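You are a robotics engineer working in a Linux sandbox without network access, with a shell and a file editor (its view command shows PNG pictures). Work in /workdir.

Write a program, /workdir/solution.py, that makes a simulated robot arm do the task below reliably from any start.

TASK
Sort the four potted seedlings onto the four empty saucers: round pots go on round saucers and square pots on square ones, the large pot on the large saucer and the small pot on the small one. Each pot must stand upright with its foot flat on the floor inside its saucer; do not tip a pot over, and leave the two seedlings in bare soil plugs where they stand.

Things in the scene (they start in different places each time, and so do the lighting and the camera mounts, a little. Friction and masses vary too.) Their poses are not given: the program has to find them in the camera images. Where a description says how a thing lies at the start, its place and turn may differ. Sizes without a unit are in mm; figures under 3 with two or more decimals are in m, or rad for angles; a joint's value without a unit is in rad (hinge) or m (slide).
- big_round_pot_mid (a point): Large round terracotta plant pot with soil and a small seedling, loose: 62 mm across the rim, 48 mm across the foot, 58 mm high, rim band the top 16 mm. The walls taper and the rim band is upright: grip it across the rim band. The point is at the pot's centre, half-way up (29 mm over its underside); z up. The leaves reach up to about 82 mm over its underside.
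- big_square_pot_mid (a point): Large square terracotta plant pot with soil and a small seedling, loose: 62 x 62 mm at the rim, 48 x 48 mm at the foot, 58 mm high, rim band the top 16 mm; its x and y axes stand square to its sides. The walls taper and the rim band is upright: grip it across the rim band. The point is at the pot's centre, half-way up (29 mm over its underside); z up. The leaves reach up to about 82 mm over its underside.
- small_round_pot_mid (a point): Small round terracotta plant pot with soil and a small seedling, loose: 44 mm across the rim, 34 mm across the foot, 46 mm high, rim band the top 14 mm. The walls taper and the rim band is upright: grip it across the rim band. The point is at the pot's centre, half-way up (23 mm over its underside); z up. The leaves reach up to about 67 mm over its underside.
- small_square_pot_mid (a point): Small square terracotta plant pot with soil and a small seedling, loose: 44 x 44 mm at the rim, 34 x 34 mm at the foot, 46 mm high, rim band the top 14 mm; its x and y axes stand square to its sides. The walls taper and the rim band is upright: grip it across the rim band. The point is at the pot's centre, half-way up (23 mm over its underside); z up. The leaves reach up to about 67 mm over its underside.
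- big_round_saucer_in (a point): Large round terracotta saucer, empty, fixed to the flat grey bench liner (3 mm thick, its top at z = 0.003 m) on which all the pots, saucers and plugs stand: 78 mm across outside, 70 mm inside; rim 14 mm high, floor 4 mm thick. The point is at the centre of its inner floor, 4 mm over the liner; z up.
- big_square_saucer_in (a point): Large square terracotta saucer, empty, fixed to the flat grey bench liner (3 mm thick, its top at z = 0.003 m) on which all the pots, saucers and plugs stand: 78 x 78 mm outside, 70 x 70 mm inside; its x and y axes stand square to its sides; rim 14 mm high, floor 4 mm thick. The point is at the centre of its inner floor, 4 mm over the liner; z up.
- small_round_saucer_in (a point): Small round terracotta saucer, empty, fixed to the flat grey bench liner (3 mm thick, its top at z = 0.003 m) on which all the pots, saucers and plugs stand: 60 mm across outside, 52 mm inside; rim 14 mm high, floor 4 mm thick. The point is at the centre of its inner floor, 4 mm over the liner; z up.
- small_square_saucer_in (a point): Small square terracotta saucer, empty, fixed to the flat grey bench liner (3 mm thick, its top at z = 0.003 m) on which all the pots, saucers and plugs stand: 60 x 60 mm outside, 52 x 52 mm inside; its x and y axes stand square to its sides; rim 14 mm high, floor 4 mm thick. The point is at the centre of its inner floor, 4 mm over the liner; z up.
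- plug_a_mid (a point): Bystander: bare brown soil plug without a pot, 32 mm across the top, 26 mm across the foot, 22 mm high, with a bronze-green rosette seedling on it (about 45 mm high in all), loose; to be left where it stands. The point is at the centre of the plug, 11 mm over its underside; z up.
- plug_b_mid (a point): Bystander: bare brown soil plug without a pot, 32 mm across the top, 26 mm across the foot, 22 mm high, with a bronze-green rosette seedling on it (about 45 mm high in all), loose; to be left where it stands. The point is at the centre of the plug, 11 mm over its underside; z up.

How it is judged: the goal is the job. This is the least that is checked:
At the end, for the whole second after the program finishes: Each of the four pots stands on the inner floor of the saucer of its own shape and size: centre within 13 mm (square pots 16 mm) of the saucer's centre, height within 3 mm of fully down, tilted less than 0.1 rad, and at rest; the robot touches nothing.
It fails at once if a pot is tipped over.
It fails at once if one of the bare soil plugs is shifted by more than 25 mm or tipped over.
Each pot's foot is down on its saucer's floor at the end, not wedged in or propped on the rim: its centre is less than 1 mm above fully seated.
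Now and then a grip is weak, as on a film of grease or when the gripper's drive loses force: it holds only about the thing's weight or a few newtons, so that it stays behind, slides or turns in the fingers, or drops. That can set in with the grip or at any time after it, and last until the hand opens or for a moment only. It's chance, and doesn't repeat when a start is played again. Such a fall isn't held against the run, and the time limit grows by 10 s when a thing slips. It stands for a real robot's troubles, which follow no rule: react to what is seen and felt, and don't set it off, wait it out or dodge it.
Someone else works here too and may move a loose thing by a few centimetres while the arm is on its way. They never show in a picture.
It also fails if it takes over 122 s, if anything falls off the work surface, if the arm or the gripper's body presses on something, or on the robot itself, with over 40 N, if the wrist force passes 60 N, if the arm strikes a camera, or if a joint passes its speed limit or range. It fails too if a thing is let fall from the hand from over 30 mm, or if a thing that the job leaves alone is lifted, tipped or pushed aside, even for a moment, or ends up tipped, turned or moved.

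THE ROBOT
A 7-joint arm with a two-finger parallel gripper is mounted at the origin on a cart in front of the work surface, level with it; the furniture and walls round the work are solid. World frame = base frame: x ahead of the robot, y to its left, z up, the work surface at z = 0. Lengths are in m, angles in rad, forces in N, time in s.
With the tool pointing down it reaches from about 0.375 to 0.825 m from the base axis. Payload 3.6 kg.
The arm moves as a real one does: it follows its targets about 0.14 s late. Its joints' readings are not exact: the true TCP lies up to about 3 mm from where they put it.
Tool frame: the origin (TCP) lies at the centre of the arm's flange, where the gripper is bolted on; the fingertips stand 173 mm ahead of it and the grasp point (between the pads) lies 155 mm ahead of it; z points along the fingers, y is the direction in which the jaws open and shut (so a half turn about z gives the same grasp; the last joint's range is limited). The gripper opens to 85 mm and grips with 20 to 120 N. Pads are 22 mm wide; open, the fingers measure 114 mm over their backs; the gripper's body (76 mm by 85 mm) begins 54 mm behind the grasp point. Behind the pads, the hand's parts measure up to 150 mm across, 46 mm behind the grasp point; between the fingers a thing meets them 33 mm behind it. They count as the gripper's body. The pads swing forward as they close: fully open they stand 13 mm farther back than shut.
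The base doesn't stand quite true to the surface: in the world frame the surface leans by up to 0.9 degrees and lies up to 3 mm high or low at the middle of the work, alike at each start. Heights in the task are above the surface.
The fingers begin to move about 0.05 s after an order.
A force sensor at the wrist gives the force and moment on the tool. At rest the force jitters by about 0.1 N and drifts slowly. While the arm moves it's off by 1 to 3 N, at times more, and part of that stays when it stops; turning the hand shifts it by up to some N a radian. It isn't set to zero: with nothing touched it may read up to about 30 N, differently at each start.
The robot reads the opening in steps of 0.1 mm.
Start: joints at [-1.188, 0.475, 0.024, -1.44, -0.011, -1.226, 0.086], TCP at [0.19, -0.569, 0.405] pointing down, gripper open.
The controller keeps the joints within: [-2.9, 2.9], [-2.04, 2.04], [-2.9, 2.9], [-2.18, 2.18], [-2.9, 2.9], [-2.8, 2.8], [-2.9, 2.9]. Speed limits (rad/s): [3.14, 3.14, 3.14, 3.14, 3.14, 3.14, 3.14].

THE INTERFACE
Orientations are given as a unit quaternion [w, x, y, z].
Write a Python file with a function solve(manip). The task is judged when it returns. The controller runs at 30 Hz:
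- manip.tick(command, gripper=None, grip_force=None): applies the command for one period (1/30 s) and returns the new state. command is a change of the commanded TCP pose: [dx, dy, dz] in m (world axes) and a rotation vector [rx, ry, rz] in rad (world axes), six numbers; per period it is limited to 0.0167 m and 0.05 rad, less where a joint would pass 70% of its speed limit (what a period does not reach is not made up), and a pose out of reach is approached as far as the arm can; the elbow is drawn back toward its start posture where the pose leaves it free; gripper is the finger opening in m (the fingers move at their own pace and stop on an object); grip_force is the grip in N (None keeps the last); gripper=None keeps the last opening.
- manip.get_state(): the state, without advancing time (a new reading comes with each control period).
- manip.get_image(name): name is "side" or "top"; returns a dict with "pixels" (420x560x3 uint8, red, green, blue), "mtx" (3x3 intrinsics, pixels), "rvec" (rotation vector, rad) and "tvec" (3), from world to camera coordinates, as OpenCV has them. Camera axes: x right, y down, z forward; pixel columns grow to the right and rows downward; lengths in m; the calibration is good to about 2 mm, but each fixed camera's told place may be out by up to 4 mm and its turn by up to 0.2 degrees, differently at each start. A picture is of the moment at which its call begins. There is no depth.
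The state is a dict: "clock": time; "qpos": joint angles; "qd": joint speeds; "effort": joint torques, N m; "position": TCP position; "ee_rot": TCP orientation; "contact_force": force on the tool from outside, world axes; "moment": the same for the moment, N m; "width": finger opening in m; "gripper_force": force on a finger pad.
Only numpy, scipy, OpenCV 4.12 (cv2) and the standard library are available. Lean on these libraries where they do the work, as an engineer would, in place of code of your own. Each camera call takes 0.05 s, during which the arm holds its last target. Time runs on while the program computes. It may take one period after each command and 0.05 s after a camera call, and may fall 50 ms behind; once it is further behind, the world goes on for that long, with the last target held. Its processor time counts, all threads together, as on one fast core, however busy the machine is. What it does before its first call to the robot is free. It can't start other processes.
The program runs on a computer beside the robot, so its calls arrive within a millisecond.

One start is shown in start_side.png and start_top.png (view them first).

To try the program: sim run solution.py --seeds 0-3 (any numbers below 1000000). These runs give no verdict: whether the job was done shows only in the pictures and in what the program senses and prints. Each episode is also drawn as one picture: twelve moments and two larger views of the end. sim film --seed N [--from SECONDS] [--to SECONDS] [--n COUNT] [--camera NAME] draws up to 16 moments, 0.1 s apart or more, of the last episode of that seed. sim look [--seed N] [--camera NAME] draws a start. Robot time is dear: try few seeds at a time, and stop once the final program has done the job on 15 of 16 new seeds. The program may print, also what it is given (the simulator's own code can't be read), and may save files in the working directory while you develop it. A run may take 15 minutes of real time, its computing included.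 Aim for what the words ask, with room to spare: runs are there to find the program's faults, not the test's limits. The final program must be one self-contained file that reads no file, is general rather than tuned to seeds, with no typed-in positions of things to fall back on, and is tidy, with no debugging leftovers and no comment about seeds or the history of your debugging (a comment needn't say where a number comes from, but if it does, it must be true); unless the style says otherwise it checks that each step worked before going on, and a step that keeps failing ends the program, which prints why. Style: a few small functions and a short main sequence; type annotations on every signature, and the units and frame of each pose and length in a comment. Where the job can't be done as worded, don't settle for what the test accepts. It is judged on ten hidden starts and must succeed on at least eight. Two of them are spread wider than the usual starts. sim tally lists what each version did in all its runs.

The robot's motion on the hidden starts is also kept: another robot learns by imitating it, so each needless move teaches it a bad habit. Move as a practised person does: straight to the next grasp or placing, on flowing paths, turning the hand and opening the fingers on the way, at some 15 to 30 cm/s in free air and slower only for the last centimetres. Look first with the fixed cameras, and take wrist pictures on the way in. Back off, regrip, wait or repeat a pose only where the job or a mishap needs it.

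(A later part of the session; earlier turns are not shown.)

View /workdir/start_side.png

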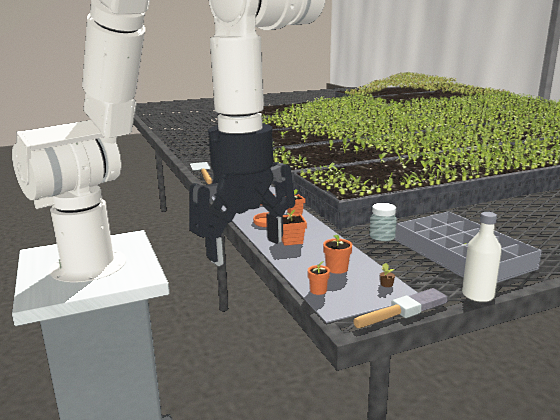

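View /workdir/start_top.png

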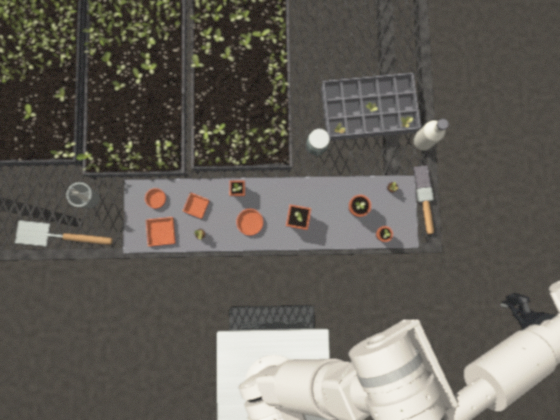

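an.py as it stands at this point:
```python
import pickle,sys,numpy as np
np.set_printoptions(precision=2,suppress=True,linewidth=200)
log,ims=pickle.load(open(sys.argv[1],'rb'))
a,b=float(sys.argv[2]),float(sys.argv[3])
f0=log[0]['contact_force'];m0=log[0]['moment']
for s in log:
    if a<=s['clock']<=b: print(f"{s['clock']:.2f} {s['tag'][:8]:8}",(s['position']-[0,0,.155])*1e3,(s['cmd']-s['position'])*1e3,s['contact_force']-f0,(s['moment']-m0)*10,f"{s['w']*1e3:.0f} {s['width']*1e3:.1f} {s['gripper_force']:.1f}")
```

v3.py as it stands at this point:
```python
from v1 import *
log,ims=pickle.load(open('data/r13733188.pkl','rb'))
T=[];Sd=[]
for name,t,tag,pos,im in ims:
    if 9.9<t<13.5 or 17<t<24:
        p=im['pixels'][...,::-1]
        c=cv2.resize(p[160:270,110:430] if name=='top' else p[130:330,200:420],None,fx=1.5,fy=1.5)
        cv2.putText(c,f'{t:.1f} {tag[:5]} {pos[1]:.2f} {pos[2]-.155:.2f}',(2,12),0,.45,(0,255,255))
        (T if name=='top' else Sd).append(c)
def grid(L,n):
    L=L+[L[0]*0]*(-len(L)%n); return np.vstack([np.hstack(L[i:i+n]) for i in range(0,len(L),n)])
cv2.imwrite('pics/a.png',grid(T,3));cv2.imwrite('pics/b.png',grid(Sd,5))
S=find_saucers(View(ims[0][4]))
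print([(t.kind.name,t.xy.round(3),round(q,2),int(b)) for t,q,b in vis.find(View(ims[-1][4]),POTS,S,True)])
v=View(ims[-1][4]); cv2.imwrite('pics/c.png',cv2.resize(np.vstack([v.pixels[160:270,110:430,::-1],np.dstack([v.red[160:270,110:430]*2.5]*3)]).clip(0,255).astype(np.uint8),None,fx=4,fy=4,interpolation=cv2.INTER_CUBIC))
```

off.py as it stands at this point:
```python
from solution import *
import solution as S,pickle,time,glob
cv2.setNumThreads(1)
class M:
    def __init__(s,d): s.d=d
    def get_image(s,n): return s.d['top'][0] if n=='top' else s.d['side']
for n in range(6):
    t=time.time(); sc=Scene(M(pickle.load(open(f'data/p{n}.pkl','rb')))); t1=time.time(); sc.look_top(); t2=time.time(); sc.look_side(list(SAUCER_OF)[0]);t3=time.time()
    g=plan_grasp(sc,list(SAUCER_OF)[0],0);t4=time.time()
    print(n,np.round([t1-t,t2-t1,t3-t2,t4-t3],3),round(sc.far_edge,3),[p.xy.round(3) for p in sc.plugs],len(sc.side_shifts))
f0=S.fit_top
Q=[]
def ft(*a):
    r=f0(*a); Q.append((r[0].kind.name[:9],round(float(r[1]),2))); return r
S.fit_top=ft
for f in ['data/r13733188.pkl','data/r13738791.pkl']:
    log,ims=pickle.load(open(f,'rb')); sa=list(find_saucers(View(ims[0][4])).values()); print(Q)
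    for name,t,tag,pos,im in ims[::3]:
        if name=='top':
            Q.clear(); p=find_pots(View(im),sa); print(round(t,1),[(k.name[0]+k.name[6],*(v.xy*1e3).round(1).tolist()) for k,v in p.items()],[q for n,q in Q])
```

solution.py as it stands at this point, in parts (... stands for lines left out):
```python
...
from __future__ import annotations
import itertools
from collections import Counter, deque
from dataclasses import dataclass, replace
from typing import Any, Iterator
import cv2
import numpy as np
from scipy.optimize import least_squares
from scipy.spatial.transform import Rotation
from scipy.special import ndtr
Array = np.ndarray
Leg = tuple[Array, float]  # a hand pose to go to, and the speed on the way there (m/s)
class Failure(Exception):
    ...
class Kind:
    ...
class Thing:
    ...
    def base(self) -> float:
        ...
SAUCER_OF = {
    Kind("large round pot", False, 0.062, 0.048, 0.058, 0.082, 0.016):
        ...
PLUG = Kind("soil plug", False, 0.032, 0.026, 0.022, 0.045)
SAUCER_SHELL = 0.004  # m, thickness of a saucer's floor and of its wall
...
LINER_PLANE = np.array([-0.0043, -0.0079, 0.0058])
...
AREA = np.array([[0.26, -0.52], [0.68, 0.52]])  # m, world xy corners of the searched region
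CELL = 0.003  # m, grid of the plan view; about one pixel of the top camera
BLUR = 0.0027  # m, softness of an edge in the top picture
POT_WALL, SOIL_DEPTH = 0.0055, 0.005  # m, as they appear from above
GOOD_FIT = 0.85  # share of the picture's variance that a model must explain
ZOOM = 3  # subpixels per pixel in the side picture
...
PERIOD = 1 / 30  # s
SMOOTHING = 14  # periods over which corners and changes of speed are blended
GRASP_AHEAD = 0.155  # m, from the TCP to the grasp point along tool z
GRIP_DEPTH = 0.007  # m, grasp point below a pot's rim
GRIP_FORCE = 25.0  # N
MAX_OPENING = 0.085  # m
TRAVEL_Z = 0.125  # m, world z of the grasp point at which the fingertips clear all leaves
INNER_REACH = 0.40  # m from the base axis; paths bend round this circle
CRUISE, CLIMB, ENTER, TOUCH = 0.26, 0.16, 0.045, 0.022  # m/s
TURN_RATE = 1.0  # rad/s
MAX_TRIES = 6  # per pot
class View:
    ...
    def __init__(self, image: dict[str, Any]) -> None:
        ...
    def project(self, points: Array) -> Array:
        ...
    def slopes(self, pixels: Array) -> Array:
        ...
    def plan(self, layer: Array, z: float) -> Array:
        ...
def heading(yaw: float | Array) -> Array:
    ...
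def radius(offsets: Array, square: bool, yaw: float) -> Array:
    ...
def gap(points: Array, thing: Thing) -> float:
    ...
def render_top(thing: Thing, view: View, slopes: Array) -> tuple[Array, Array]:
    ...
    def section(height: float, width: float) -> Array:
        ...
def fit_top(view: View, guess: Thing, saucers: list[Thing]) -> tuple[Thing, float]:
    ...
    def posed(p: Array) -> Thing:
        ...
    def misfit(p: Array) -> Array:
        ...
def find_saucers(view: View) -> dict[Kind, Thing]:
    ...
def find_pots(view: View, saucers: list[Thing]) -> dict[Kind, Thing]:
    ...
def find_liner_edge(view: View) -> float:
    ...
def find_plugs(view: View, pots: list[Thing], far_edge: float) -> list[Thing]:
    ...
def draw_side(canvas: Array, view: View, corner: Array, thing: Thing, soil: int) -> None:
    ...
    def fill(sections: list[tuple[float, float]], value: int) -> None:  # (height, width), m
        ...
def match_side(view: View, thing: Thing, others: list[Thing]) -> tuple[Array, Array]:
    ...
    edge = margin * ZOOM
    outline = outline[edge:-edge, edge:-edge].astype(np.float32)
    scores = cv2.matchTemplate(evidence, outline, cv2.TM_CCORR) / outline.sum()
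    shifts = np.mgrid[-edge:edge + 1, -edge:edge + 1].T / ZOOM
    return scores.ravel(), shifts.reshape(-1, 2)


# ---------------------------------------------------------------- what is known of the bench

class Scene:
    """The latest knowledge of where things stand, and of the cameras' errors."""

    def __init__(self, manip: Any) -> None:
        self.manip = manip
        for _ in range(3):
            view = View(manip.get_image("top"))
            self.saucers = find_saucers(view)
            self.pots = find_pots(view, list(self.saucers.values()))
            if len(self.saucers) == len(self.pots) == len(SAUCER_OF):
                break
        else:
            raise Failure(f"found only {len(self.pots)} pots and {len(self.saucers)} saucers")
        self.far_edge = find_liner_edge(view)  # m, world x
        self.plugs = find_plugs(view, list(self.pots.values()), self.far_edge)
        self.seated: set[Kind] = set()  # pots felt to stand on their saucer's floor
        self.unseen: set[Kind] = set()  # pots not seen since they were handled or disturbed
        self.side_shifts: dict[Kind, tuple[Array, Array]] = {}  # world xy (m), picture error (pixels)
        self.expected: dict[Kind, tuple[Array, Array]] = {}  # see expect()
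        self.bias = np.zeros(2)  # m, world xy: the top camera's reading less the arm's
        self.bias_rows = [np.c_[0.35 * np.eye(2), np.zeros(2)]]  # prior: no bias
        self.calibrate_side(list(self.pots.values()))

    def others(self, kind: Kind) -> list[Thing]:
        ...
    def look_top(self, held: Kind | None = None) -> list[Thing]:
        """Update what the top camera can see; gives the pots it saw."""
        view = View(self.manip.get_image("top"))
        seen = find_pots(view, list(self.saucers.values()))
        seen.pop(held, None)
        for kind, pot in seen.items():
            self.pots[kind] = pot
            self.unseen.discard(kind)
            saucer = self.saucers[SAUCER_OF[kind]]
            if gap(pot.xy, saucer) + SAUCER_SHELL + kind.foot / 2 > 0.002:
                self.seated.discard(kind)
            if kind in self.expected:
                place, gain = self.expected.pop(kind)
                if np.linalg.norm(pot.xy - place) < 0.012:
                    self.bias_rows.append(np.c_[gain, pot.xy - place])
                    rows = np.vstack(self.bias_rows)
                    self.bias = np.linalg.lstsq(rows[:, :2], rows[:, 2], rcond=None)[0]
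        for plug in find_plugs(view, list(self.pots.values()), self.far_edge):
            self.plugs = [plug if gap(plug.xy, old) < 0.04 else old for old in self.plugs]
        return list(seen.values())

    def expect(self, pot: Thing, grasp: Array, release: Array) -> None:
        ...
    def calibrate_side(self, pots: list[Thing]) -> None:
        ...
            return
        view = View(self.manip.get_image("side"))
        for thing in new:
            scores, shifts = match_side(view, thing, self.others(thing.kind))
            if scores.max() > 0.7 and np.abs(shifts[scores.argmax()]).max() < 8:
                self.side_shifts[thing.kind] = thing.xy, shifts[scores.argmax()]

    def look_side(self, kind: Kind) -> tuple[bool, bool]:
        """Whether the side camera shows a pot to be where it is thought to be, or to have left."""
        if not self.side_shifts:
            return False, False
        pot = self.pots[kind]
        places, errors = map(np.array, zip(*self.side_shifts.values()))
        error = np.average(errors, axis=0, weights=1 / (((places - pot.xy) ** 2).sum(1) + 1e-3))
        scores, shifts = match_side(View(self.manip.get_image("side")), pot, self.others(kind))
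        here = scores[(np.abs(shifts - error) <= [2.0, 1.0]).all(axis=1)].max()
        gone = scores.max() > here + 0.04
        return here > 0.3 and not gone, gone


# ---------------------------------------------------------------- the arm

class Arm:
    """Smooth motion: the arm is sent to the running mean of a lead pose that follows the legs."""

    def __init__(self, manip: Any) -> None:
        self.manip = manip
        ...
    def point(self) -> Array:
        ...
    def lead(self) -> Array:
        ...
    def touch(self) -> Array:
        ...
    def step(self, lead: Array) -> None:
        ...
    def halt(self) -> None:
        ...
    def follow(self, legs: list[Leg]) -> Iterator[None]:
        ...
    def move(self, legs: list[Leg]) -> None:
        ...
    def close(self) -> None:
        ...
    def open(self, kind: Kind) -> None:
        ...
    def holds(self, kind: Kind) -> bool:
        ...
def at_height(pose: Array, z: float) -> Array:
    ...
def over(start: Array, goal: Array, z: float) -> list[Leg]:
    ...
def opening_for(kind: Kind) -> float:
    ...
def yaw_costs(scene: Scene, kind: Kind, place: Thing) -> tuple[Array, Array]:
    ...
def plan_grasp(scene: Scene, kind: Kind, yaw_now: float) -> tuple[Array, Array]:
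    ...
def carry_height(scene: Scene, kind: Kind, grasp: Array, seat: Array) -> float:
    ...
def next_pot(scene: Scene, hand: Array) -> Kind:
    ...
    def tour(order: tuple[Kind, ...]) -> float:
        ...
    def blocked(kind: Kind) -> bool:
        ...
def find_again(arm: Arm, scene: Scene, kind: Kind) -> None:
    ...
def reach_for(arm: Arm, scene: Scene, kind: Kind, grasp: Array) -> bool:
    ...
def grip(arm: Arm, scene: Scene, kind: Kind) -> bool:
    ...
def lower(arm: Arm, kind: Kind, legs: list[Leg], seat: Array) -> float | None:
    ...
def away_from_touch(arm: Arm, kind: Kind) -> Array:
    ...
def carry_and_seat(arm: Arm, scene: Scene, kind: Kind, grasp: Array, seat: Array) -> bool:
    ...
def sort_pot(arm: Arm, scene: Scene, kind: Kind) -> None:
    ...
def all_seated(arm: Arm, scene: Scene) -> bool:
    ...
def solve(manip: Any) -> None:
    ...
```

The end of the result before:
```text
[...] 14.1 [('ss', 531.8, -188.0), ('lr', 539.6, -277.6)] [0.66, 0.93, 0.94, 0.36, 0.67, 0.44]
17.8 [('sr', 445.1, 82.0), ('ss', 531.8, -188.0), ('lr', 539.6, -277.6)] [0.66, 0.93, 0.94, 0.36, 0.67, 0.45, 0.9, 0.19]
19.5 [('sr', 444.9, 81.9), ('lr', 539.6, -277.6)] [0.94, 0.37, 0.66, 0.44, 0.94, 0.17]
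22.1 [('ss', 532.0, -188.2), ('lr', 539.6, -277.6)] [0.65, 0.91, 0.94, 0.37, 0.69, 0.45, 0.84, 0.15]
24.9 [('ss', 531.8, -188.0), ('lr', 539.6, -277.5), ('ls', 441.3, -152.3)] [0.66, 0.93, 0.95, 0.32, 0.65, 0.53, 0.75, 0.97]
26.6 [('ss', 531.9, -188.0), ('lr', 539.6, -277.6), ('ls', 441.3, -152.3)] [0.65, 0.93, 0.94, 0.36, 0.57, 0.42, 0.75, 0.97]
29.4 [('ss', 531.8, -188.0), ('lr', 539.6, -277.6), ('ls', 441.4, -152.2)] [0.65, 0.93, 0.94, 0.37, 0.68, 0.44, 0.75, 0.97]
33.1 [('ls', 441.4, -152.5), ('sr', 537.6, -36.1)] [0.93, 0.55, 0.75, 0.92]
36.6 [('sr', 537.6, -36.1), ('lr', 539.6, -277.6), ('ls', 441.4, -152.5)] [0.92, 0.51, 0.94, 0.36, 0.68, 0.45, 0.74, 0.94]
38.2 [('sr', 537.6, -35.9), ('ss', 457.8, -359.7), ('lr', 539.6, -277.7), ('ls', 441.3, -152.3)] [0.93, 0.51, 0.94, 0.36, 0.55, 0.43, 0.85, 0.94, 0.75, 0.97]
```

```bash
cd /workdir; python3 - <<'E'
s=open('/workdir/solution.py').read()
s=s.replace('''        seen = find_pots(view, list(self.saucers.values()))
        seen.pop(held, None)
''','''        seen = {kind: pot for kind, pot in find_pots(view, list(self.saucers.values())).items()
                if kind != held and not any(gap(pot.xy, old) < -0.01 and old.kind not in self.unseen
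                                            for old in self.pots.values() if old.kind != kind)}
''')
s=s.replace("0.35 * np.eye(2)","0.5 * np.eye(2)")
open('/workdir/solution.py','w').write(s)
E
cat > wrap.txt <<'E'


# ---- development wrapper
import pickle as _pk, builtins as _b, time as _t
class _M:
    def __init__(s,m): s.m=m; s.log=[]; s.ims=[]; s.st=m.get_state(); s.cmd=s.st['position'].copy()
    def get_state(s): return s.m.get_state()
    def tick(s,c,gripper=None,grip_force=None):
        s.st=s.m.tick(c,gripper=gripper,grip_force=grip_force); s.cmd=s.cmd+c[:3]
        s.log.append(dict(s.st,cmd=s.cmd,tag='',w=gripper)); return s.st
    def get_image(s,n):
        im=s.m.get_image(n); s.ims.append((n,s.st['clock'],'',s.st['position'],im)); return im
_solve=solve; _lower=lower; _Scene=Scene; _G={}
def print(*a): _b.print(f"[{_G['m'].st['clock']:.1f}]",*a)
def lower(arm,kind,legs,seat):
    n=len(_G['m'].log); r=_lower(arm,kind,legs,seat); g=[s['gripper_force'] for s in _G['m'].log[n:]]
    print('   ',kind.name,'touch',None if r is None else round(r*1e3,1),'F',arm.touch[:3].round(0),'grip',round(min(g)),round(max(g)),'lift',round((legs[0][0][2]-seat[2])*1e3)); return r
class Scene(_Scene):
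    def __init__(s,m): _G['s']=s; super().__init__(m)
def solve(m):
    _G['m']=m=_M(m)
    try: _solve(m)
    finally:
        sc=_G['s']; n=int(_t.time()*1000)%10**8
        print('log',n,'bias',(sc.bias*1e3).round(1),'off',[(((sc.pots[k].xy-sc.saucers[v].xy)*1e3).round().tolist() if k not in sc.unseen else '?') for k,v in SAUCER_OF.items()],'plugs',len(sc.plugs))
        _pk.dump((m.log,m.ims),open(f'/workdir/data/r{n}.pkl','wb'))
E
cat solution.py wrap.txt > dev.py; sim run dev.py --seeds 2-7
```

```text
seed 2: ran (32.28 s, 0.12 s of it while the program computed)
  peaks (forces smoothed over 0.04 s; joint_speed as a share of its limit): {'wrist_N': 14.69, 'joint_speed': 0.33}; upsets: ['big_round_pot was moved 19 mm at 10.0 s']
  printed:
    [5.4]     small square pot touch 2.0 F [-2.  1. 14.] grip 26 28 lift 42
    [11.4]     small round pot touch 1.9 F [-1.  1.  9.] grip 26 26 lift 68
    [12.8] the large round pot is not where it was seen: looking again
    [23.2]     large square pot touch 1.5 F [ 1.  1. 11.] grip 30 31 lift 87
    [29.8]     large round pot touch 2.0 F [-4.  2. 13.] grip 27 29 lift 78
    [30.9] done: all four pots stand on their saucers
    [30.9] log 14155650 bias [3.8 0.6] off ['?', [3.0, -1.0], [2.0, 4.0], [4.0, 2.0]] plugs 2
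seed 3: ran (31.43 s, 0.12 s of it while the program computed)
  peaks (forces smoothed over 0.04 s; joint_speed as a share of its limit): {'wrist_N': 19.63, 'joint_speed': 0.35}; upsets: ['big_round_pot was moved 25 mm at 3.3 s']
  printed:
    [8.4]     small square pot touch 1.6 F [0. 1. 9.] grip 26 27 lift 88
    [14.3]     small round pot touch 1.9 F [-2. -1. 13.] grip 26 27 lift 42
    [20.9]     large round pot touch 2.3 F [-3.  2. 17.] grip 28 30 lift 89
    [27.3]     large square pot touch 1.9 F [-2.  2. 13.] grip 29 30 lift 92
    [30.1] done: all four pots stand on their saucers
    [30.1] log 14142753 bias [ 1.4 -3. ] off [[1.0, -1.0], [1.0, -0.0], [-0.0, -2.0], [-1.0, -2.0]] plugs 2
seed 4: ran (32.27 s, 0.15 s of it while the program computed)
  peaks (forces smoothed over 0.04 s; joint_speed as a share of its limit): {'wrist_N': 13.06, 'joint_speed': 0.26}
  printed:
    [8.1]     large round pot touch 1.9 F [-2.  2. 14.] grip 28 30 lift 92
    [13.7]     large square pot touch 1.7 F [-0. -0.  8.] grip 29 31 lift 42
    [21.3]     small square pot touch 1.4 F [-0.  2. 15.] grip 26 28 lift 91
    [27.9]     small round pot touch 1.9 F [0. 1. 5.] grip 26 26 lift 95
    [30.9] done: all four pots stand on their saucers
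    [30.9] log 14146579 bias [-3.4  0.8] off [[-1.0, -2.0], [-2.0, -2.0], [0.0, 1.0], [1.0, 2.0]] plugs 2
seed 5: ran (33.39 s, 0.11 s of it while the program computed)
  peaks (forces smoothed over 0.04 s; joint_speed as a share of its limit): {'wrist_N': 17.56, 'joint_speed': 0.42}
  printed:
    [9.4]     large square pot touch 1.5 F [ 0.  1. 12.] grip 31 32 lift 87
    [15.6]     small round pot touch 1.9 F [ 0.  1. 10.] grip 25 27 lift 93
    [21.0]     small square pot touch 1.7 F [-1.  2. 16.] grip 26 28 lift 93
    [29.2]     large round pot touch 2.2 F [0. 0. 5.] grip 28 29 lift 92
    [32.0] done: all four pots stand on their saucers
    [32.0] log 14146952 bias [0.9 1.5] off [[0.0, 0.0], [3.0, 1.0], [0.0, -1.0], [0.0, 1.0]] plugs 2
seed 6: ran (28.42 s, 0.09 s of it while the program computed)
  peaks (forces smoothed over 0.04 s; joint_speed as a share of its limit): {'wrist_N': 18.27, 'joint_speed': 0.33}
  printed:
    [6.9]     small square pot touch 1.0 F [-2. -0. 14.] grip 26 28 lift 42
    [12.8]     large round pot touch 2.2 F [-0.  1.  9.] grip 28 29 lift 78
    [18.5]     small round pot touch 2.0 F [-2.  1. 11.] grip 26 26 lift 59
    [25.9]     large square pot touch 2.3 F [ 1.  1. 11.] grip 31 32 lift 93
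    [27.0] done: all four pots stand on their saucers
    [27.0] log 14173748 bias [ 0.2 -0.4] off [[1.0, -0.0], '?', [1.0, 0.0], [-0.0, -1.0]] plugs 2
seed 7: ran (31.52 s, 0.08 s of it while the program computed)
  peaks (forces smoothed over 0.04 s; joint_speed as a share of its limit): {'wrist_N': 10.96, 'joint_speed': 0.27}
  printed:
    [7.8]     large round pot touch 2.1 F [-0.  1.  8.] grip 28 29 lift 91
    [14.6]     small round pot touch -1.2 F [-0. -0.  3.] grip 26 28 lift 92
    [21.5]     large square pot touch 1.6 F [-1.  1.  7.] grip 29 29 lift 79
    [27.2]     small square pot touch 2.0 F [-1.  1.  9.] grip 26 27 lift 93
    [30.2] done: all four pots stand on their saucers
    [30.2] log 14185277 bias [1.9 0.5] off [[0.0, 2.0], [2.0, 1.0], [2.0, -1.0], [0.0, 1.0]] plugs 2
seed 2 drawn, picture: /workdir/pics/film_15_2.png
seed 3 drawn, picture: /workdir/pics/film_15_3.png
seed 4 drawn, picture: /workdir/pics/film_15_4.png
seed 5 drawn, picture: /workdir/pics/film_15_5.png
seed 6 drawn, picture: /workdir/pics/film_15_6.png
seed 7 drawn, picture: /workdir/pics/film_15_7.png
6 run
```

View /workdir/pics/film_15_2.png

```bash
cd /workdir; python3 an.py data/r14185277.pkl 9.9 11.2;echo; python3 an.py data/r14185277.pkl 13.4 15.1; python3 - <<'E'
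from solution import *
import pickle
np.set_printoptions(precision=3,suppress=True)
for f in ['14155650','14142753']:
    log,ims=pickle.load(open(f'data/r{f}.pkl','rb')); sa=list(find_saucers(View(ims[0][4])).values())
    print([(s.kind.name,s.xy) for s in sa])
    for name,t,tag,pos,im in ims:
        if t<18: print(name,round(t,1),pos-[0,0,.155],[(k.name[0]+k.name[6],v.xy) for k,v in find_pots(View(im),sa).items()] if name=='top' else '')
E
```

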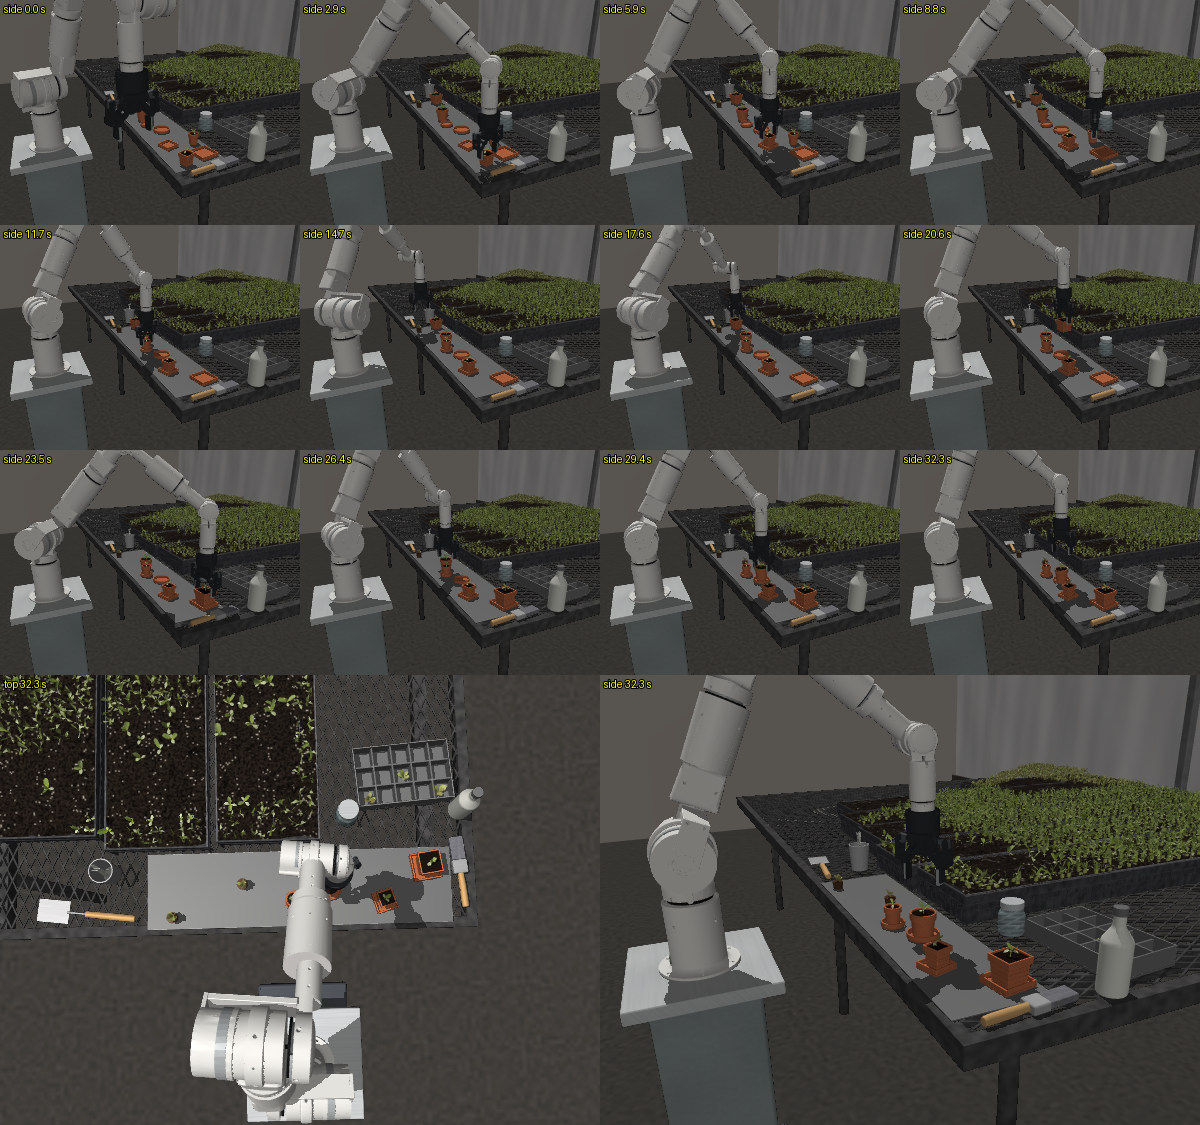

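```text
9.93          [522.67 381.49  59.59] [-2.17  1.98 -7.59] [-0.15 -0.95 -0.6 ] [ 0.14 -0.02 -0.15] 72 72.0 0.0
9.97          [522.9  381.02  57.98] [-2.4   2.45 -7.45] [-0.13 -0.44  0.21] [ 0.04  0.02 -0.15] 72 72.0 0.0
10.00          [523.23 380.58  56.63] [-2.73  2.89 -7.56] [-0.25  0.34  0.18] [ 0.12 -0.11 -0.1 ] 72 72.0 0.0
10.03          [523.58 380.14  55.26] [-3.08  3.33 -7.56] [-0.64  0.15  0.05] [ 0.14 -0.1  -0.15] 72 72.0 0.0
10.07          [523.64 380.02  53.86] [-3.15  3.44 -7.41] [ 0.14 -0.94 -0.06] [-0.35 -0.39 -0.13] 72 72.0 0.0
10.10          [523.33 380.42  52.42] [-2.83  3.05 -7.12] [-0.67  0.21  0.03] [ 0.29  0.06 -0.17] 72 72.0 0.0
10.13          [523.03 380.77  51.03] [-2.53  2.7  -6.78] [-0.25  0.31 -0.28] [ 0.28  0.01 -0.14] 72 72.0 0.0
10.17          [522.79 381.05  49.7 ] [-2.3   2.42 -6.4 ] [-0.36 -0.31 -0.01] [ 0.18 -0.02 -0.08] 72 72.0 0.0
10.20          [522.59 381.29  48.44] [-2.09  2.18 -5.98] [-0.73 -0.24 -0.35] [ 0.13  0.02 -0.16] 72 72.0 0.0
10.23          [522.39 381.52  47.28] [-1.89  1.95 -5.55] [-0.26  0.42 -0.23] [ 0.19  0.03 -0.14] 72 72.0 0.0
10.27          [522.22 381.73  46.22] [-1.72  1.74 -5.11] [-0.24  0.12  0.05] [ 0.11 -0.1  -0.13] 72 72.0 0.0
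10.30          [522.05 381.92  45.26] [-1.56  1.55 -4.68] [-0.27  0.11  0.21] [ 0.04 -0.12 -0.16] 72 72.0 0.0
10.33          [521.88 382.15  44.42] [-1.38  1.32 -4.26] [-0.63  0.04 -0.28] [ 0.18  0.01 -0.22] 72 72.0 0.0
10.37          [521.74 382.34  43.68] [-1.24  1.13 -3.83] [-0.66 -0.17  0.13] [ 0.18 -0.05 -0.16] 72 72.0 0.0
10.40          [521.62 382.5   43.06] [-1.12  0.96 -3.42] [-0.7  -0.7   0.49] [ 0.14 -0.03 -0.18] 72 72.0 0.0
10.43          [521.52 382.64  42.54] [-1.02  0.83 -3.  ] [-0.24 -0.14  0.21] [ 0.16 -0.04 -0.12] 0 72.0 0.0
10.57          [521.25 382.99  41.46] [-0.75  0.48 -1.93] [-0.24  0.15  0.26] [ 0.16 -0.12 -0.07] 0 56.6 0.0
10.60          [521.22 383.03  41.38] [-0.72  0.44 -1.85] [-0.32 -0.03  0.07] [ 0.1  -0.   -0.13] 0 51.6 0.0
10.63          [521.16 383.04  41.35] [-0.66  0.42 -1.82] [-0.55  0.44  1.96] [-0.35  1.35 -0.14] 0 46.6 0.8
10.67          [521.07 382.97  41.56] [-0.57  0.49 -2.03] [-1.   -0.28  1.18] [-0.46  0.63 -0.12] 0 43.1 26.0
10.70          [521.22 383.13  41.5 ] [-0.72  0.34 -1.97] [-0.53  0.39  6.74] [ 0.05  0.91 -0.23] 0 43.1 26.1
10.73          [521.18 383.11  41.52] [-0.68  0.35 -1.61] [-0.18 -0.15  3.5 ] [ 0.04  0.09 -0.21] 0 43.1 25.8
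10.77          [521.18 383.1   41.51] [-0.68  0.36 -0.86] [-0.1   0.12  4.16] [ 0.56 -0.03 -0.19] 0 43.1 26.0
10.80          [521.18 383.12  41.51] [-0.68  0.35  0.27] [-0.6   0.15  5.42] [ 0.38  0.22 -0.26] 0 43.1 26.0
10.83          [521.19 383.12  41.51] [-0.69  0.35  1.76] [-0.44  0.11  5.4 ] [ 0.28  0.45 -0.29] 0 43.1 25.9
10.87          [521.17 383.1   41.44] [-0.67  0.36  3.7 ] [-0.41 -0.26  3.11] [ 0.45 -0.77 -0.09] 0 43.1 25.9
10.90          [521.19 383.09  41.39] [-0.69  0.37  5.99] [-0.18  0.22  1.71] [ 0.42 -0.12 -0.07] 0 43.1 25.8
10.93          [521.1  383.08  41.43] [-0.61  0.39  8.56] [ 0.77  0.51 -0.61] [ 0.54 -0.87 -0.13] 0 43.1 25.7
10.97          [520.53 382.76  41.83] [-0.03  0.71 11.15] [-0.05  0.12 -2.4 ] [ 0.1  -0.02 -0.14] 0 43.1 25.7
11.00          [519.97 382.48  43.13] [ 0.53  0.99 13.22] [ 0.23  0.61 -1.89] [ 0.18  0.01 -0.11] 0 43.1 25.7
11.03          [519.56 382.19  45.13] [ 0.94  1.28 14.95] [ 0.22 -0.06 -1.53] [ 0.12 -0.04 -0.17] 0 43.1 25.7
11.07          [519.33 382.01  47.89] [ 1.17  1.45 16.3 ] [-0.35  0.3  -1.74] [ 0.03  0.02 -0.16] 0 43.1 25.7
11.10          [519.33 382.07  51.31] [ 1.17  1.39 17.36] [-0.75  0.1  -2.11] [-0.01  0.21 -0.17] 0 43.1 25.7
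11.13          [519.56 382.35  55.28] [ 0.94  1.11 18.25] [-0.69  0.25 -1.86] [ 0.18 -0.15 -0.16] 0 43.1 25.7
11.17          [519.77 382.64  59.66] [ 0.73  0.83 19.11] [-0.99  0.1  -1.15] [ 0.18 -0.2  -0.17] 0 43.1 25.7
11.20          [519.95 382.9   64.36] [ 0.55  0.56 19.64] [-1.29  0.1  -0.4 ] [ 0.18 -0.1  -0.18] 0 43.1 25.7

13.40          [451.12   5.29 102.74] [ -0.97   1.92 -23.  ] [-1.11 -1.36 -1.07] [-0.24  0.05 -0.12] 0 43.1 25.7
13.43          [451.04   4.92  98.  ] [ -0.89   2.29 -22.01] [-0.06 -1.16 -1.08] [-0.05 -0.01 -0.18] 0 43.1 25.7
13.47          [451.01   4.76  93.44] [ -0.86   2.46 -20.87] [-0.   -0.59 -1.39] [ 0.03 -0.02 -0.21] 0 43.1 25.7
13.50          [450.99   4.67  89.13] [ -0.84   2.55 -19.65] [-0.43 -0.03 -1.1 ] [ 0.08 -0.02 -0.16] 0 43.1 25.7
13.53          [450.99   4.62  85.1 ] [ -0.83   2.59 -18.38] [-0.44 -0.94 -1.37] [ 0.07  0.07 -0.22] 0 43.1 25.7
13.57          [451.02   4.66  81.28] [ -0.87   2.56 -16.98] [-0.19 -0.69 -1.05] [ 0.01 -0.13 -0.22] 0 43.1 25.7
13.60          [451.04   4.82  77.65] [ -0.89   2.39 -15.43] [ 0.01 -0.37 -1.41] [ 0.14  0.03 -0.16] 0 43.1 25.7
13.63          [451.03   5.03  74.28] [ -0.88   2.18 -13.81] [-0.59 -0.4  -0.8 ] [ 0.16  0.   -0.22] 0 43.1 25.7
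13.67          [451.     5.26  71.24] [ -0.85   1.96 -12.17] [-0.48 -0.73 -1.52] [ 0.12 -0.06 -0.16] 0 43.1 25.7
13.70          [450.98   5.47  68.53] [ -0.83   1.74 -10.54] [-0.39 -0.47 -1.36] [ 0.12  0.02 -0.18] 0 43.1 25.7
13.73          [450.95   5.68  66.19] [-0.8   1.54 -8.94] [-0.57 -0.6  -1.47] [ 0.15 -0.04 -0.1 ] 0 43.1 25.7
13.77          [450.93   5.86  64.21] [-0.78  1.35 -7.71] [-0.17 -0.52 -0.92] [ 0.12 -0.04 -0.16] 0 43.1 25.7
13.80          [450.91   6.03  62.57] [-0.76  1.19 -6.81] [-0.06 -0.08 -0.64] [ 0.15 -0.1  -0.15] 0 43.1 25.7
13.83          [450.91   6.17  61.23] [-0.76  1.04 -6.2 ] [-0.33 -0.3  -0.69] [ 0.13 -0.04 -0.13] 0 43.1 25.7
13.87          [450.91   6.3   60.07] [-0.76  0.91 -5.79] [-0.38 -0.1  -1.17] [ 0.05 -0.07 -0.14] 0 43.1 25.7
13.90          [450.91   6.41  59.04] [-0.76  0.8  -5.5 ] [-0.7  -0.16 -1.22] [ 0.17  0.   -0.12] 0 43.1 25.7
13.93          [450.91   6.51  58.1 ] [-0.76  0.7  -5.3 ] [-0.38 -0.13 -1.25] [ 0.12 -0.04 -0.18] 0 43.1 25.7
13.97          [450.9    6.6   57.21] [-0.75  0.61 -5.16] [-0.11 -0.2  -1.14] [ 0.13 -0.05 -0.16] 0 43.1 25.7
14.00          [450.9    6.68  56.36] [-0.75  0.53 -5.05] [-0.46 -0.09 -1.06] [ 0.14 -0.02 -0.05] 0 43.1 25.7
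14.03          [450.89   6.77  55.54] [-0.74  0.45 -4.96] [-0.32 -0.24 -0.98] [ 0.22 -0.05 -0.11] 0 43.1 25.7
14.07          [450.89   6.79  54.73] [-0.74  0.42 -4.89] [-0.45 -0.14 -0.78] [ 0.15 -0.1  -0.21] 0 43.1 25.7
14.10          [450.88   6.8   53.93] [-0.73  0.41 -4.84] [-0.23 -0.15 -0.81] [ 0.13 -0.04 -0.16] 0 43.1 25.7
14.13          [450.87   6.81  53.14] [-0.72  0.4  -4.79] [-0.55 -0.27 -0.68] [ 0.09  0.06 -0.17] 0 43.1 25.7
14.17          [450.87   6.82  52.37] [-0.71  0.39 -4.75] [-0.43 -0.59 -0.41] [ 0.06 -0.04 -0.18] 0 43.1 25.7
14.20          [450.86   6.83  51.59] [-0.71  0.38 -4.66] [-0.67 -0.36 -0.45] [ 0.06  0.02 -0.22] 0 43.1 25.7
14.23          [450.85   6.83  50.82] [-0.7   0.38 -4.53] [-0.69 -0.31 -0.6 ] [ 0.11  0.01 -0.15] 0 43.1 25.7
14.27          [450.85   6.83  50.08] [-0.7   0.38 -4.37] [-0.81 -0.1  -0.77] [ 0.12  0.   -0.16] 0 43.1 25.7
14.30          [450.84   6.83  49.37] [-0.69  0.38 -4.19] [-0.63 -0.34 -0.8 ] [ 0.06 -0.01 -0.14] 0 43.1 25.7
14.33          [450.87   6.83  48.73] [-0.72  0.38 -4.03] [-0.92 -0.03  2.84] [ 0.3   0.91 -0.19] 0 43.1 26.0
14.37          [450.89   6.78  48.24] [-0.74  0.44 -3.96] [-0.98 -0.13  2.67] [-0.21  1.21 -0.23] 0 43.1 26.3
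14.40          [450.9    6.73  47.7 ] [-0.75  0.48 -3.79] [-0.67 -0.3   3.11] [-0.38  1.1  -0.13] 0 43.1 26.6
14.43          [450.9    6.72  47.19] [-0.75  0.49 -3.6 ] [-1.12 -0.58  2.91] [-0.52  1.08 -0.11] 0 43.1 26.8
14.47          [450.9    6.7   46.71] [-0.75  0.51 -3.39] [-0.94 -0.58  2.96] [-0.55  1.06 -0.13] 0 43.1 27.1
14.50          [450.89   6.71  46.28] [-0.74  0.51 -3.16] [-1.01 -0.72  2.87] [-0.57  1.08 -0.12] 0 43.1 27.3
14.53          [450.89   6.71  45.89] [-0.74  0.5  -2.93] [-0.95 -0.38  2.95] [-0.57  0.98 -0.15] 0 43.1 27.5
14.57          [450.89   6.71  45.55] [-0.74  0.5  -2.7 ] [-0.77 -0.5   2.97] [-0.63  1.01 -0.17] 0 43.1 27.7
14.60          [450.88   6.72  45.28] [-0.73  0.49 -2.48] [-1.11 -0.38  2.97] [-0.56  0.92 -0.08] 62 43.1 27.8
14.63          [450.88   6.75  44.99] [-0.73  0.46 -2.19] [-0.37 -0.27 -0.37] [ 0.13 -0.11 -0.15] 62 44.4 0.0
14.67          [450.84   6.84  44.71] [-0.69  0.37 -1.91] [-0.61  0.1  -0.11] [ 0.21  0.1  -0.22] 62 48.9 0.0
14.70          [450.82   6.84  44.56] [-0.67  0.38 -1.76] [-0.5  -0.14 -0.01] [ 0.09 -0.05 -0.2 ] 62 53.7 0.0
14.73          [450.82   6.84  44.46] [-0.67  0.38 -1.27] [-0.5  -0.34  0.03] [ 0.04 -0.   -0.2 ] 62 58.6 0.0
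14.77          [450.82   6.85  44.43] [-0.67  0.36 -0.46] [-0.34 -0.27 -0.03] [ 0.1  -0.06 -0.16] 62 61.6 0.0
14.80          [450.82   6.84  44.45] [-0.67  0.37  0.7 ] [-0.32 -0.28  0.23] [ 0.06 -0.03 -0.17] 62 62.0 0.0
14.83          [450.81   6.85  44.43] [-0.66  0.36  2.28] [-0.52 -0.28 -0.31] [ 0.08  0.06 -0.15] 62 62.0 0.0
14.87          [450.78   6.85  44.45] [-0.63  0.37  4.22] [-0.35 -0.16  0.52] [ 0.08 -0.13 -0.12] 62 62.0 0.0
14.90          [450.63   6.85  44.51] [-0.48  0.37  6.51] [-0.12  0.08 -0.14] [ 0.14 -0.11 -0.16] 62 62.0 0.0
14.93          [450.34   6.84  45.13] [-0.19  0.38  8.63] [-0.43  0.01  0.42] [ 0.08 -0.16 -0.16] 62 62.0 0.0
14.97          [449.92   6.81  46.38] [ 0.23  0.41 10.51] [ 0.03 -0.36 -0.03] [ 0.18 -0.45 -0.24] 62 62.0 0.0
15.00          [449.4    6.72  48.23] [ 0.75  0.49 12.18] [-0.74 -0.04 -0.54] [ 0.12  0.06 -0.18] 62 62.0 0.0
15.03          [449.08   6.63  50.75] [ 1.07  0.58 13.58] [-0.87 -0.09 -0.16] [ 0.12  0.02 -0.18] 62 62.0 0.0
15.07          [448.96   6.55  53.81] [ 1.19  0.66 14.83] [ 0.   -0.33 -0.03] [ 0.1   0.   -0.15] 62 62.0 0.0
15.10          [449.15   6.51  57.3 ] [ 1.    0.71 16.03] [-0.23  0.07  0.53] [ 0.03  0.   -0.14] 62 62.0 0.0
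[('small round saucer', array([0.454, 0.013])), ('large round saucer', array([ 0.491, -0.082])), ('large square saucer', array([ 0.542, -0.356])), ('small square saucer', array([ 0.448, -0.238]))]
top 0.0 [ 0.189 -0.569  0.248] [('ss', array([ 0.446, -0.392])), ('sr', array([ 0.557, -0.256])), ('lr', array([0.467, 0.099])), ('ls', array([0.534, 0.379]))]
side 0.0 [ 0.189 -0.569  0.248] 
top 0.9 [ 0.252 -0.526  0.22 ] [('ss', array([ 0.446, -0.392])), ('sr', array([ 0.557, -0.256])), ('lr', array([0.467, 0.099])), ('ls', array([0.534, 0.379]))]
side 2.1 [ 0.446 -0.392  0.094] 
side 2.4 [ 0.445 -0.395  0.071] 
top 3.0 [ 0.446 -0.393  0.049] [('sr', array([ 0.557, -0.256])), ('lr', array([0.467, 0.099])), ('ls', array([0.534, 0.379]))]
side 3.0 [ 0.446 -0.393  0.049] 
side 7.4 [ 0.558 -0.257  0.092] 
side 7.6 [ 0.558 -0.257  0.071] 
top 8.2 [ 0.557 -0.257  0.047] [('lr', array([0.467, 0.099])), ('ls', array([0.534, 0.379]))]
side 8.2 [ 0.557 -0.257  0.047] 
side 12.8 [0.467 0.101 0.101] 
top 14.8 [0.449 0.397 0.128] [('ls', array([0.534, 0.379])), ('lr', array([0.484, 0.09 ])), ('ss', array([ 0.452, -0.236])), ('sr', array([0.456, 0.017]))]
side 17.1 [0.536 0.373 0.1  ] 
side 17.4 [0.534 0.375 0.077] 
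top 17.9 [0.531 0.377 0.054] [('lr', array([0.484, 0.09 ])), ('ss', array([ 0.452, -0.236])), ('sr', array([0.455, 0.017]))]
side 17.9 [0.531 0.377 0.054] 
[('small round saucer', array([0.433, 0.226])), ('large round saucer', array([ 0.451, -0.056])), ('small square saucer', array([ 0.543, -0.183])), ('large square saucer', array([ 0.443, -0.244]))]
top 0.0 [ 0.189 -0.569  0.248] [('ss', array([0.415, 0.136])), ('lr', array([0.493, 0.343])), ('ls', array([0.491, 0.061])), ('sr', array([0.549, 0.221]))]
side 0.0 [ 0.189 -0.569  0.248] 
top 2.6 [ 0.399 -0.102  0.168] [('ss', array([0.415, 0.136])), ('lr', array([0.493, 0.343])), ('ls', array([0.491, 0.061])), ('sr', array([0.549, 0.221]))]
side 3.8 [0.415 0.138 0.09 ] 
side 4.0 [0.415 0.138 0.069] 
top 4.6 [0.415 0.135 0.045] [('lr', array([0.481, 0.364])), ('sr', array([0.549, 0.221])), ('ls', array([0.491, 0.061]))]
side 4.6 [0.415 0.135 0.045] 
top 10.0 [ 0.549 -0.015  0.128] [('ss', array([ 0.542, -0.185])), ('lr', array([0.481, 0.365])), ('sr', array([0.549, 0.221]))]
side 11.2 [0.551 0.223 0.09 ] 
side 11.4 [0.551 0.219 0.067] 
top 12.0 [0.55  0.22  0.044] [('ss', array([ 0.542, -0.185])), ('ls', array([0.491, 0.061]))]
side 12.0 [0.55  0.22  0.044] 
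side 16.1 [0.479 0.365 0.1  ] 
side 16.3 [0.482 0.366 0.078] 
top 16.9 [0.481 0.366 0.055] [('ss', array([ 0.542, -0.185])), ('ls', array([0.491, 0.061])), ('sr', array([0.432, 0.225]))]
side 16.9 [0.481 0.366 0.055]
```

```bash
cd /workdir; python3 - <<'E'
s=open('/workdir/solution.py').read()
a=s.index("    def look_side");b=s.index("# ---------------------------------------------------------------- the arm")
s=s[:a]+'''    def look_side(self, kind: Kind) -> bool:
        """Check a pot in the side picture; True if it is seen.

        A pot that has been moved is located anew or, if that is not sure, marked as unseen.
        """
        if not self.side_shifts:
            return False
        pot, others, view = self.pots[kind], self.others(kind), View(self.manip.get_image("side"))
        places, errors = map(np.array, zip(*self.side_shifts.values()))
        error = np.average(errors, axis=0, weights=1 / (((places - pot.xy) ** 2).sum(1) + 1e-3))
        scores, shifts = match_side(view, pot, others)
        here = scores[(np.abs(shifts - error) <= [2.0, 1.0]).all(axis=1)].max()
        if scores.max() < here + 0.04:
            return here > 0.3
        moved = locate_side(view, pot, others, error)
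        if moved is None:
            self.unseen.add(kind)
            return False
        self.pots[kind] = moved
        return True


'''+s[b:]
a=s.index("# ---------------------------------------------------------------- what is known")
s=s[:a]+'''def locate_side(view: View, pot: Thing, others: list[Thing], error: Array) -> Thing | None:
    """Find a pot near its last place in the side picture, which is off by `error` (pixels).

    None if too little of it shows to be sure of its place.
    """
    for turns in ([0.0], np.arange(-4, 5) * np.pi / 18 if pot.kind.square else [0.0], [0.0]):
        options = [replace(pot, yaw=pot.yaw + turn) for turn in turns]
        pot, scores, shifts = max(((p, *match_side(view, p, others)) for p in options),
                                  key=lambda match: match[3 - 2].max())
        best = shifts[scores > scores.max() - 0.02]
        middle = np.r_[pot.xy, pot.base + pot.kind.height / 2]
        slope = view.slopes((view.project(middle) + best.mean(axis=0) - error)[None])[0]
        pot = replace(pot, xy=view.eye[:2] + slope * (middle[2] - view.eye[2]))
    return pot if scores.max() > 0.5 and (np.ptp(best, axis=0) <= [2.0, 1.4]).all() else None


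'''.replace("3 - 2","1")+s[a:]
open('/workdir/solution.py','w').write(s)
E
cat > off2.py <<'E'
from solution import *
import pickle,glob,time
cv2.setNumThreads(1); rng=np.random.default_rng(0); np.set_printoptions(precision=1,suppress=True)
class M:
    def get_image(s,n): return s.d[n]
R=[]
for f in sorted(glob.glob('data/r14*.pkl'))+['data/r13733188.pkl','data/r13738791.pkl']:
    log,ims=pickle.load(open(f,'rb')); m=M(); sides=[i for i in ims if i[0]=='side']; m.d={'top':ims[0][4],'side':sides[0][4]}
    sc=Scene(m); m.d['side']=sides[1 if '/r14' in f else 3][4]; P=dict(sc.pots)
    for k,p in P.items():
        out=[]
        for i in range(8):
            sc.pots=dict(P); sc.unseen=set()
            sc.pots[k]=g=replace(p,xy=p.xy+heading(rng.uniform(0,7))*rng.uniform(.015,.04),yaw=p.yaw+rng.uniform(-.3,.3)*k.square)
            ok=sc.look_side(k); n=sc.pots[k]
            if k in sc.unseen: out.append('unsure')
            elif n is g: out.append('MISS%d%s'%(np.linalg.norm(g.xy-p.xy)*1e3,'+' if ok else '-'))
            else: out.append('%.0f,%.0f,%.0f'%(*(n.xy-p.xy)*1e3,np.degrees((n.yaw-p.yaw+np.pi/4)%(np.pi/2)-np.pi/4)))
        print(f[-8:-4],k.name[:8],p.xy[1].round(2),out)
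E
OMP_NUM_THREADS=1 python3 off2.py
```

```text
2753 small sq 0.14 ['unsure', 'unsure', 'unsure', 'unsure', 'unsure', 'unsure', 'unsure', 'unsure']
2753 large ro 0.34 ['unsure', 'unsure', 'unsure', 'unsure', 'unsure', 'unsure', 'unsure', 'unsure']
2753 large sq 0.06 ['unsure', 'unsure', 'unsure', 'unsure', 'unsure', 'unsure', 'unsure', 'unsure']
2753 small ro 0.22 ['unsure', 'unsure', 'unsure', 'unsure', 'unsure', 'unsure', 'unsure', 'unsure']
6579 small ro -0.26 ['0,1,0', '-0,1,0', '-0,1,0', '0,1,0', '-0,1,0', '0,1,0', '-0,1,0', '0,1,0']
6579 small sq 0.2 ['-3,2,36', '-5,3,-39', '-5,3,-43', '-5,3,-38', '-5,3,-37', '-3,2,34', '-5,3,-38', '-6,2,-42']
6579 large ro -0.36 ['-0,-1,0', '-0,-1,0', '-0,-1,0', '-1,-1,0', '-1,-1,0', '-0,-1,0', '-1,-1,0', '-1,-1,0']
6579 large sq -0.04 ['unsure', 'unsure', 'unsure', 'unsure', 'unsure', 'unsure', 'unsure', 'unsure']
6952 large sq 0.35 ['MISS17+', 'MISS15+', '-0,4,-6', '-1,7,-0', '-1,5,-4', '-1,5,-2', 'MISS24+', '-1,4,-4']
6952 small sq -0.1 ['1,2,14', '0,1,27', '1,2,23', '1,2,18', '0,1,27', '0,2,20', '1,2,20', '1,2,17']
6952 large ro 0.22 ['-1,5,0', '-0,6,0', '-1,5,0', '-1,6,0', '-1,5,0', '-1,5,0', '-0,6,0', '-1,5,0']
6952 small ro 0.09 ['-1,4,0', '-1,3,0', '-1,4,0', '-1,3,0', '-1,4,0', '-1,3,0', '-1,4,0', '-1,4,0']
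5650 small sq -0.39 ['unsure', 'unsure', 'unsure', 'unsure', 'unsure', 'unsure', 'unsure', 'unsure']
5650 small ro -0.26 ['unsure', 'unsure', 'unsure', 'unsure', 'unsure', 'unsure', 'unsure', 'unsure']
5650 large ro 0.1 ['unsure', 'unsure', 'unsure', 'unsure', 'unsure', 'unsure', 'unsure', 'unsure']
5650 large sq 0.38 ['0,1,-21', 'MISS16+', '1,3,-14', '1,1,-24', '1,2,-25', '1,2,-25', '1,2,-26', '1,3,-12']
3748 large sq 0.34 ['-0,-3,6', '0,-3,6', '-0,-3,7', '-1,-2,9', '-0,-2,7', '1,-2,5', 'MISS15+', '1,-3,1']
3748 small sq -0.23 ['0,-1,26', '0,-1,33', '0,-0,30', '1,-0,25', '1,-0,20', '1,-1,31', '0,-0,27', '0,-1,24']
3748 small ro 0.25 ['0,-1,0', '0,-1,0', '0,-0,0', '0,-2,0', '0,-1,0', '0,-1,0', '0,-0,0', '1,0,0']
3748 large ro 0.23 ['-0,1,0', '-1,1,0', '-0,1,0', '-1,1,0', '-1,1,0', '-1,1,0', '-0,1,0', '-0,1,0']
5277 small ro 0.38 ['3,-3,0', '3,-3,0', '3,-3,0', '3,-2,0', '3,-4,0', '3,-3,0', '3,-3,0', '3,-2,0']
5277 small sq -0.09 ['unsure', 'unsure', 'unsure', 'unsure', 'unsure', 'unsure', 'MISS15+', 'unsure']
5277 large sq 0.11 ['unsure', 'unsure', 'unsure', 'unsure', 'unsure', 'unsure', 'unsure', 'unsure']
5277 large ro -0.37 ['0,0,0', '0,0,0', '0,0,0', '0,1,0', '0,0,0', '0,0,0', '0,0,0', '0,0,0']
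3188 large sq 0.03 ['2,4,-14', 'unsure', '2,4,-12', '2,4,-13', 'unsure', '2,4,-11', 'unsure', 'unsure']
3188 small sq -0.16 ['-0,-2,-24', '0,-2,-27', '0,-2,-27', '-0,-2,-24', '-0,-2,-26', '-0,-1,-19', '-0,-2,-24', '-0,-2,-24']
3188 small ro 0.24 ['0,3,0', 'unsure', 'unsure', 'MISS21+', '-0,2,0', 'unsure', 'unsure', 'unsure']
3188 large ro 0.13 ['unsure', 'unsure', 'unsure', 'unsure', 'unsure', 'unsure', 'unsure', 'unsure']
8791 small sq -0.19 ['-1,-2,15', '-1,-1,10', '-1,-2,14', '-1,-1,9', '-1,-1,8', '-1,-1,10', '-1,-1,18', '-1,-1,12']
8791 small ro 0.08 ['-0,0,0', '-0,-0,0', '0,0,0', '0,1,0', '-0,-0,0', '0,1,0', '-0,-0,0', '-0,-0,0']
8791 large ro 0.34 ['-2,2,0', '-2,2,0', '-2,2,0', '-2,2,0', '-2,2,0', '-2,2,0', '-2,2,0', '-2,1,0']
8791 large sq 0.22 ['-2,-1,-19', 'unsure', '-2,-0,-21', '-2,-1,-21', '-3,-1,-22', '-3,-1,-22', 'unsure', 'unsure']
```

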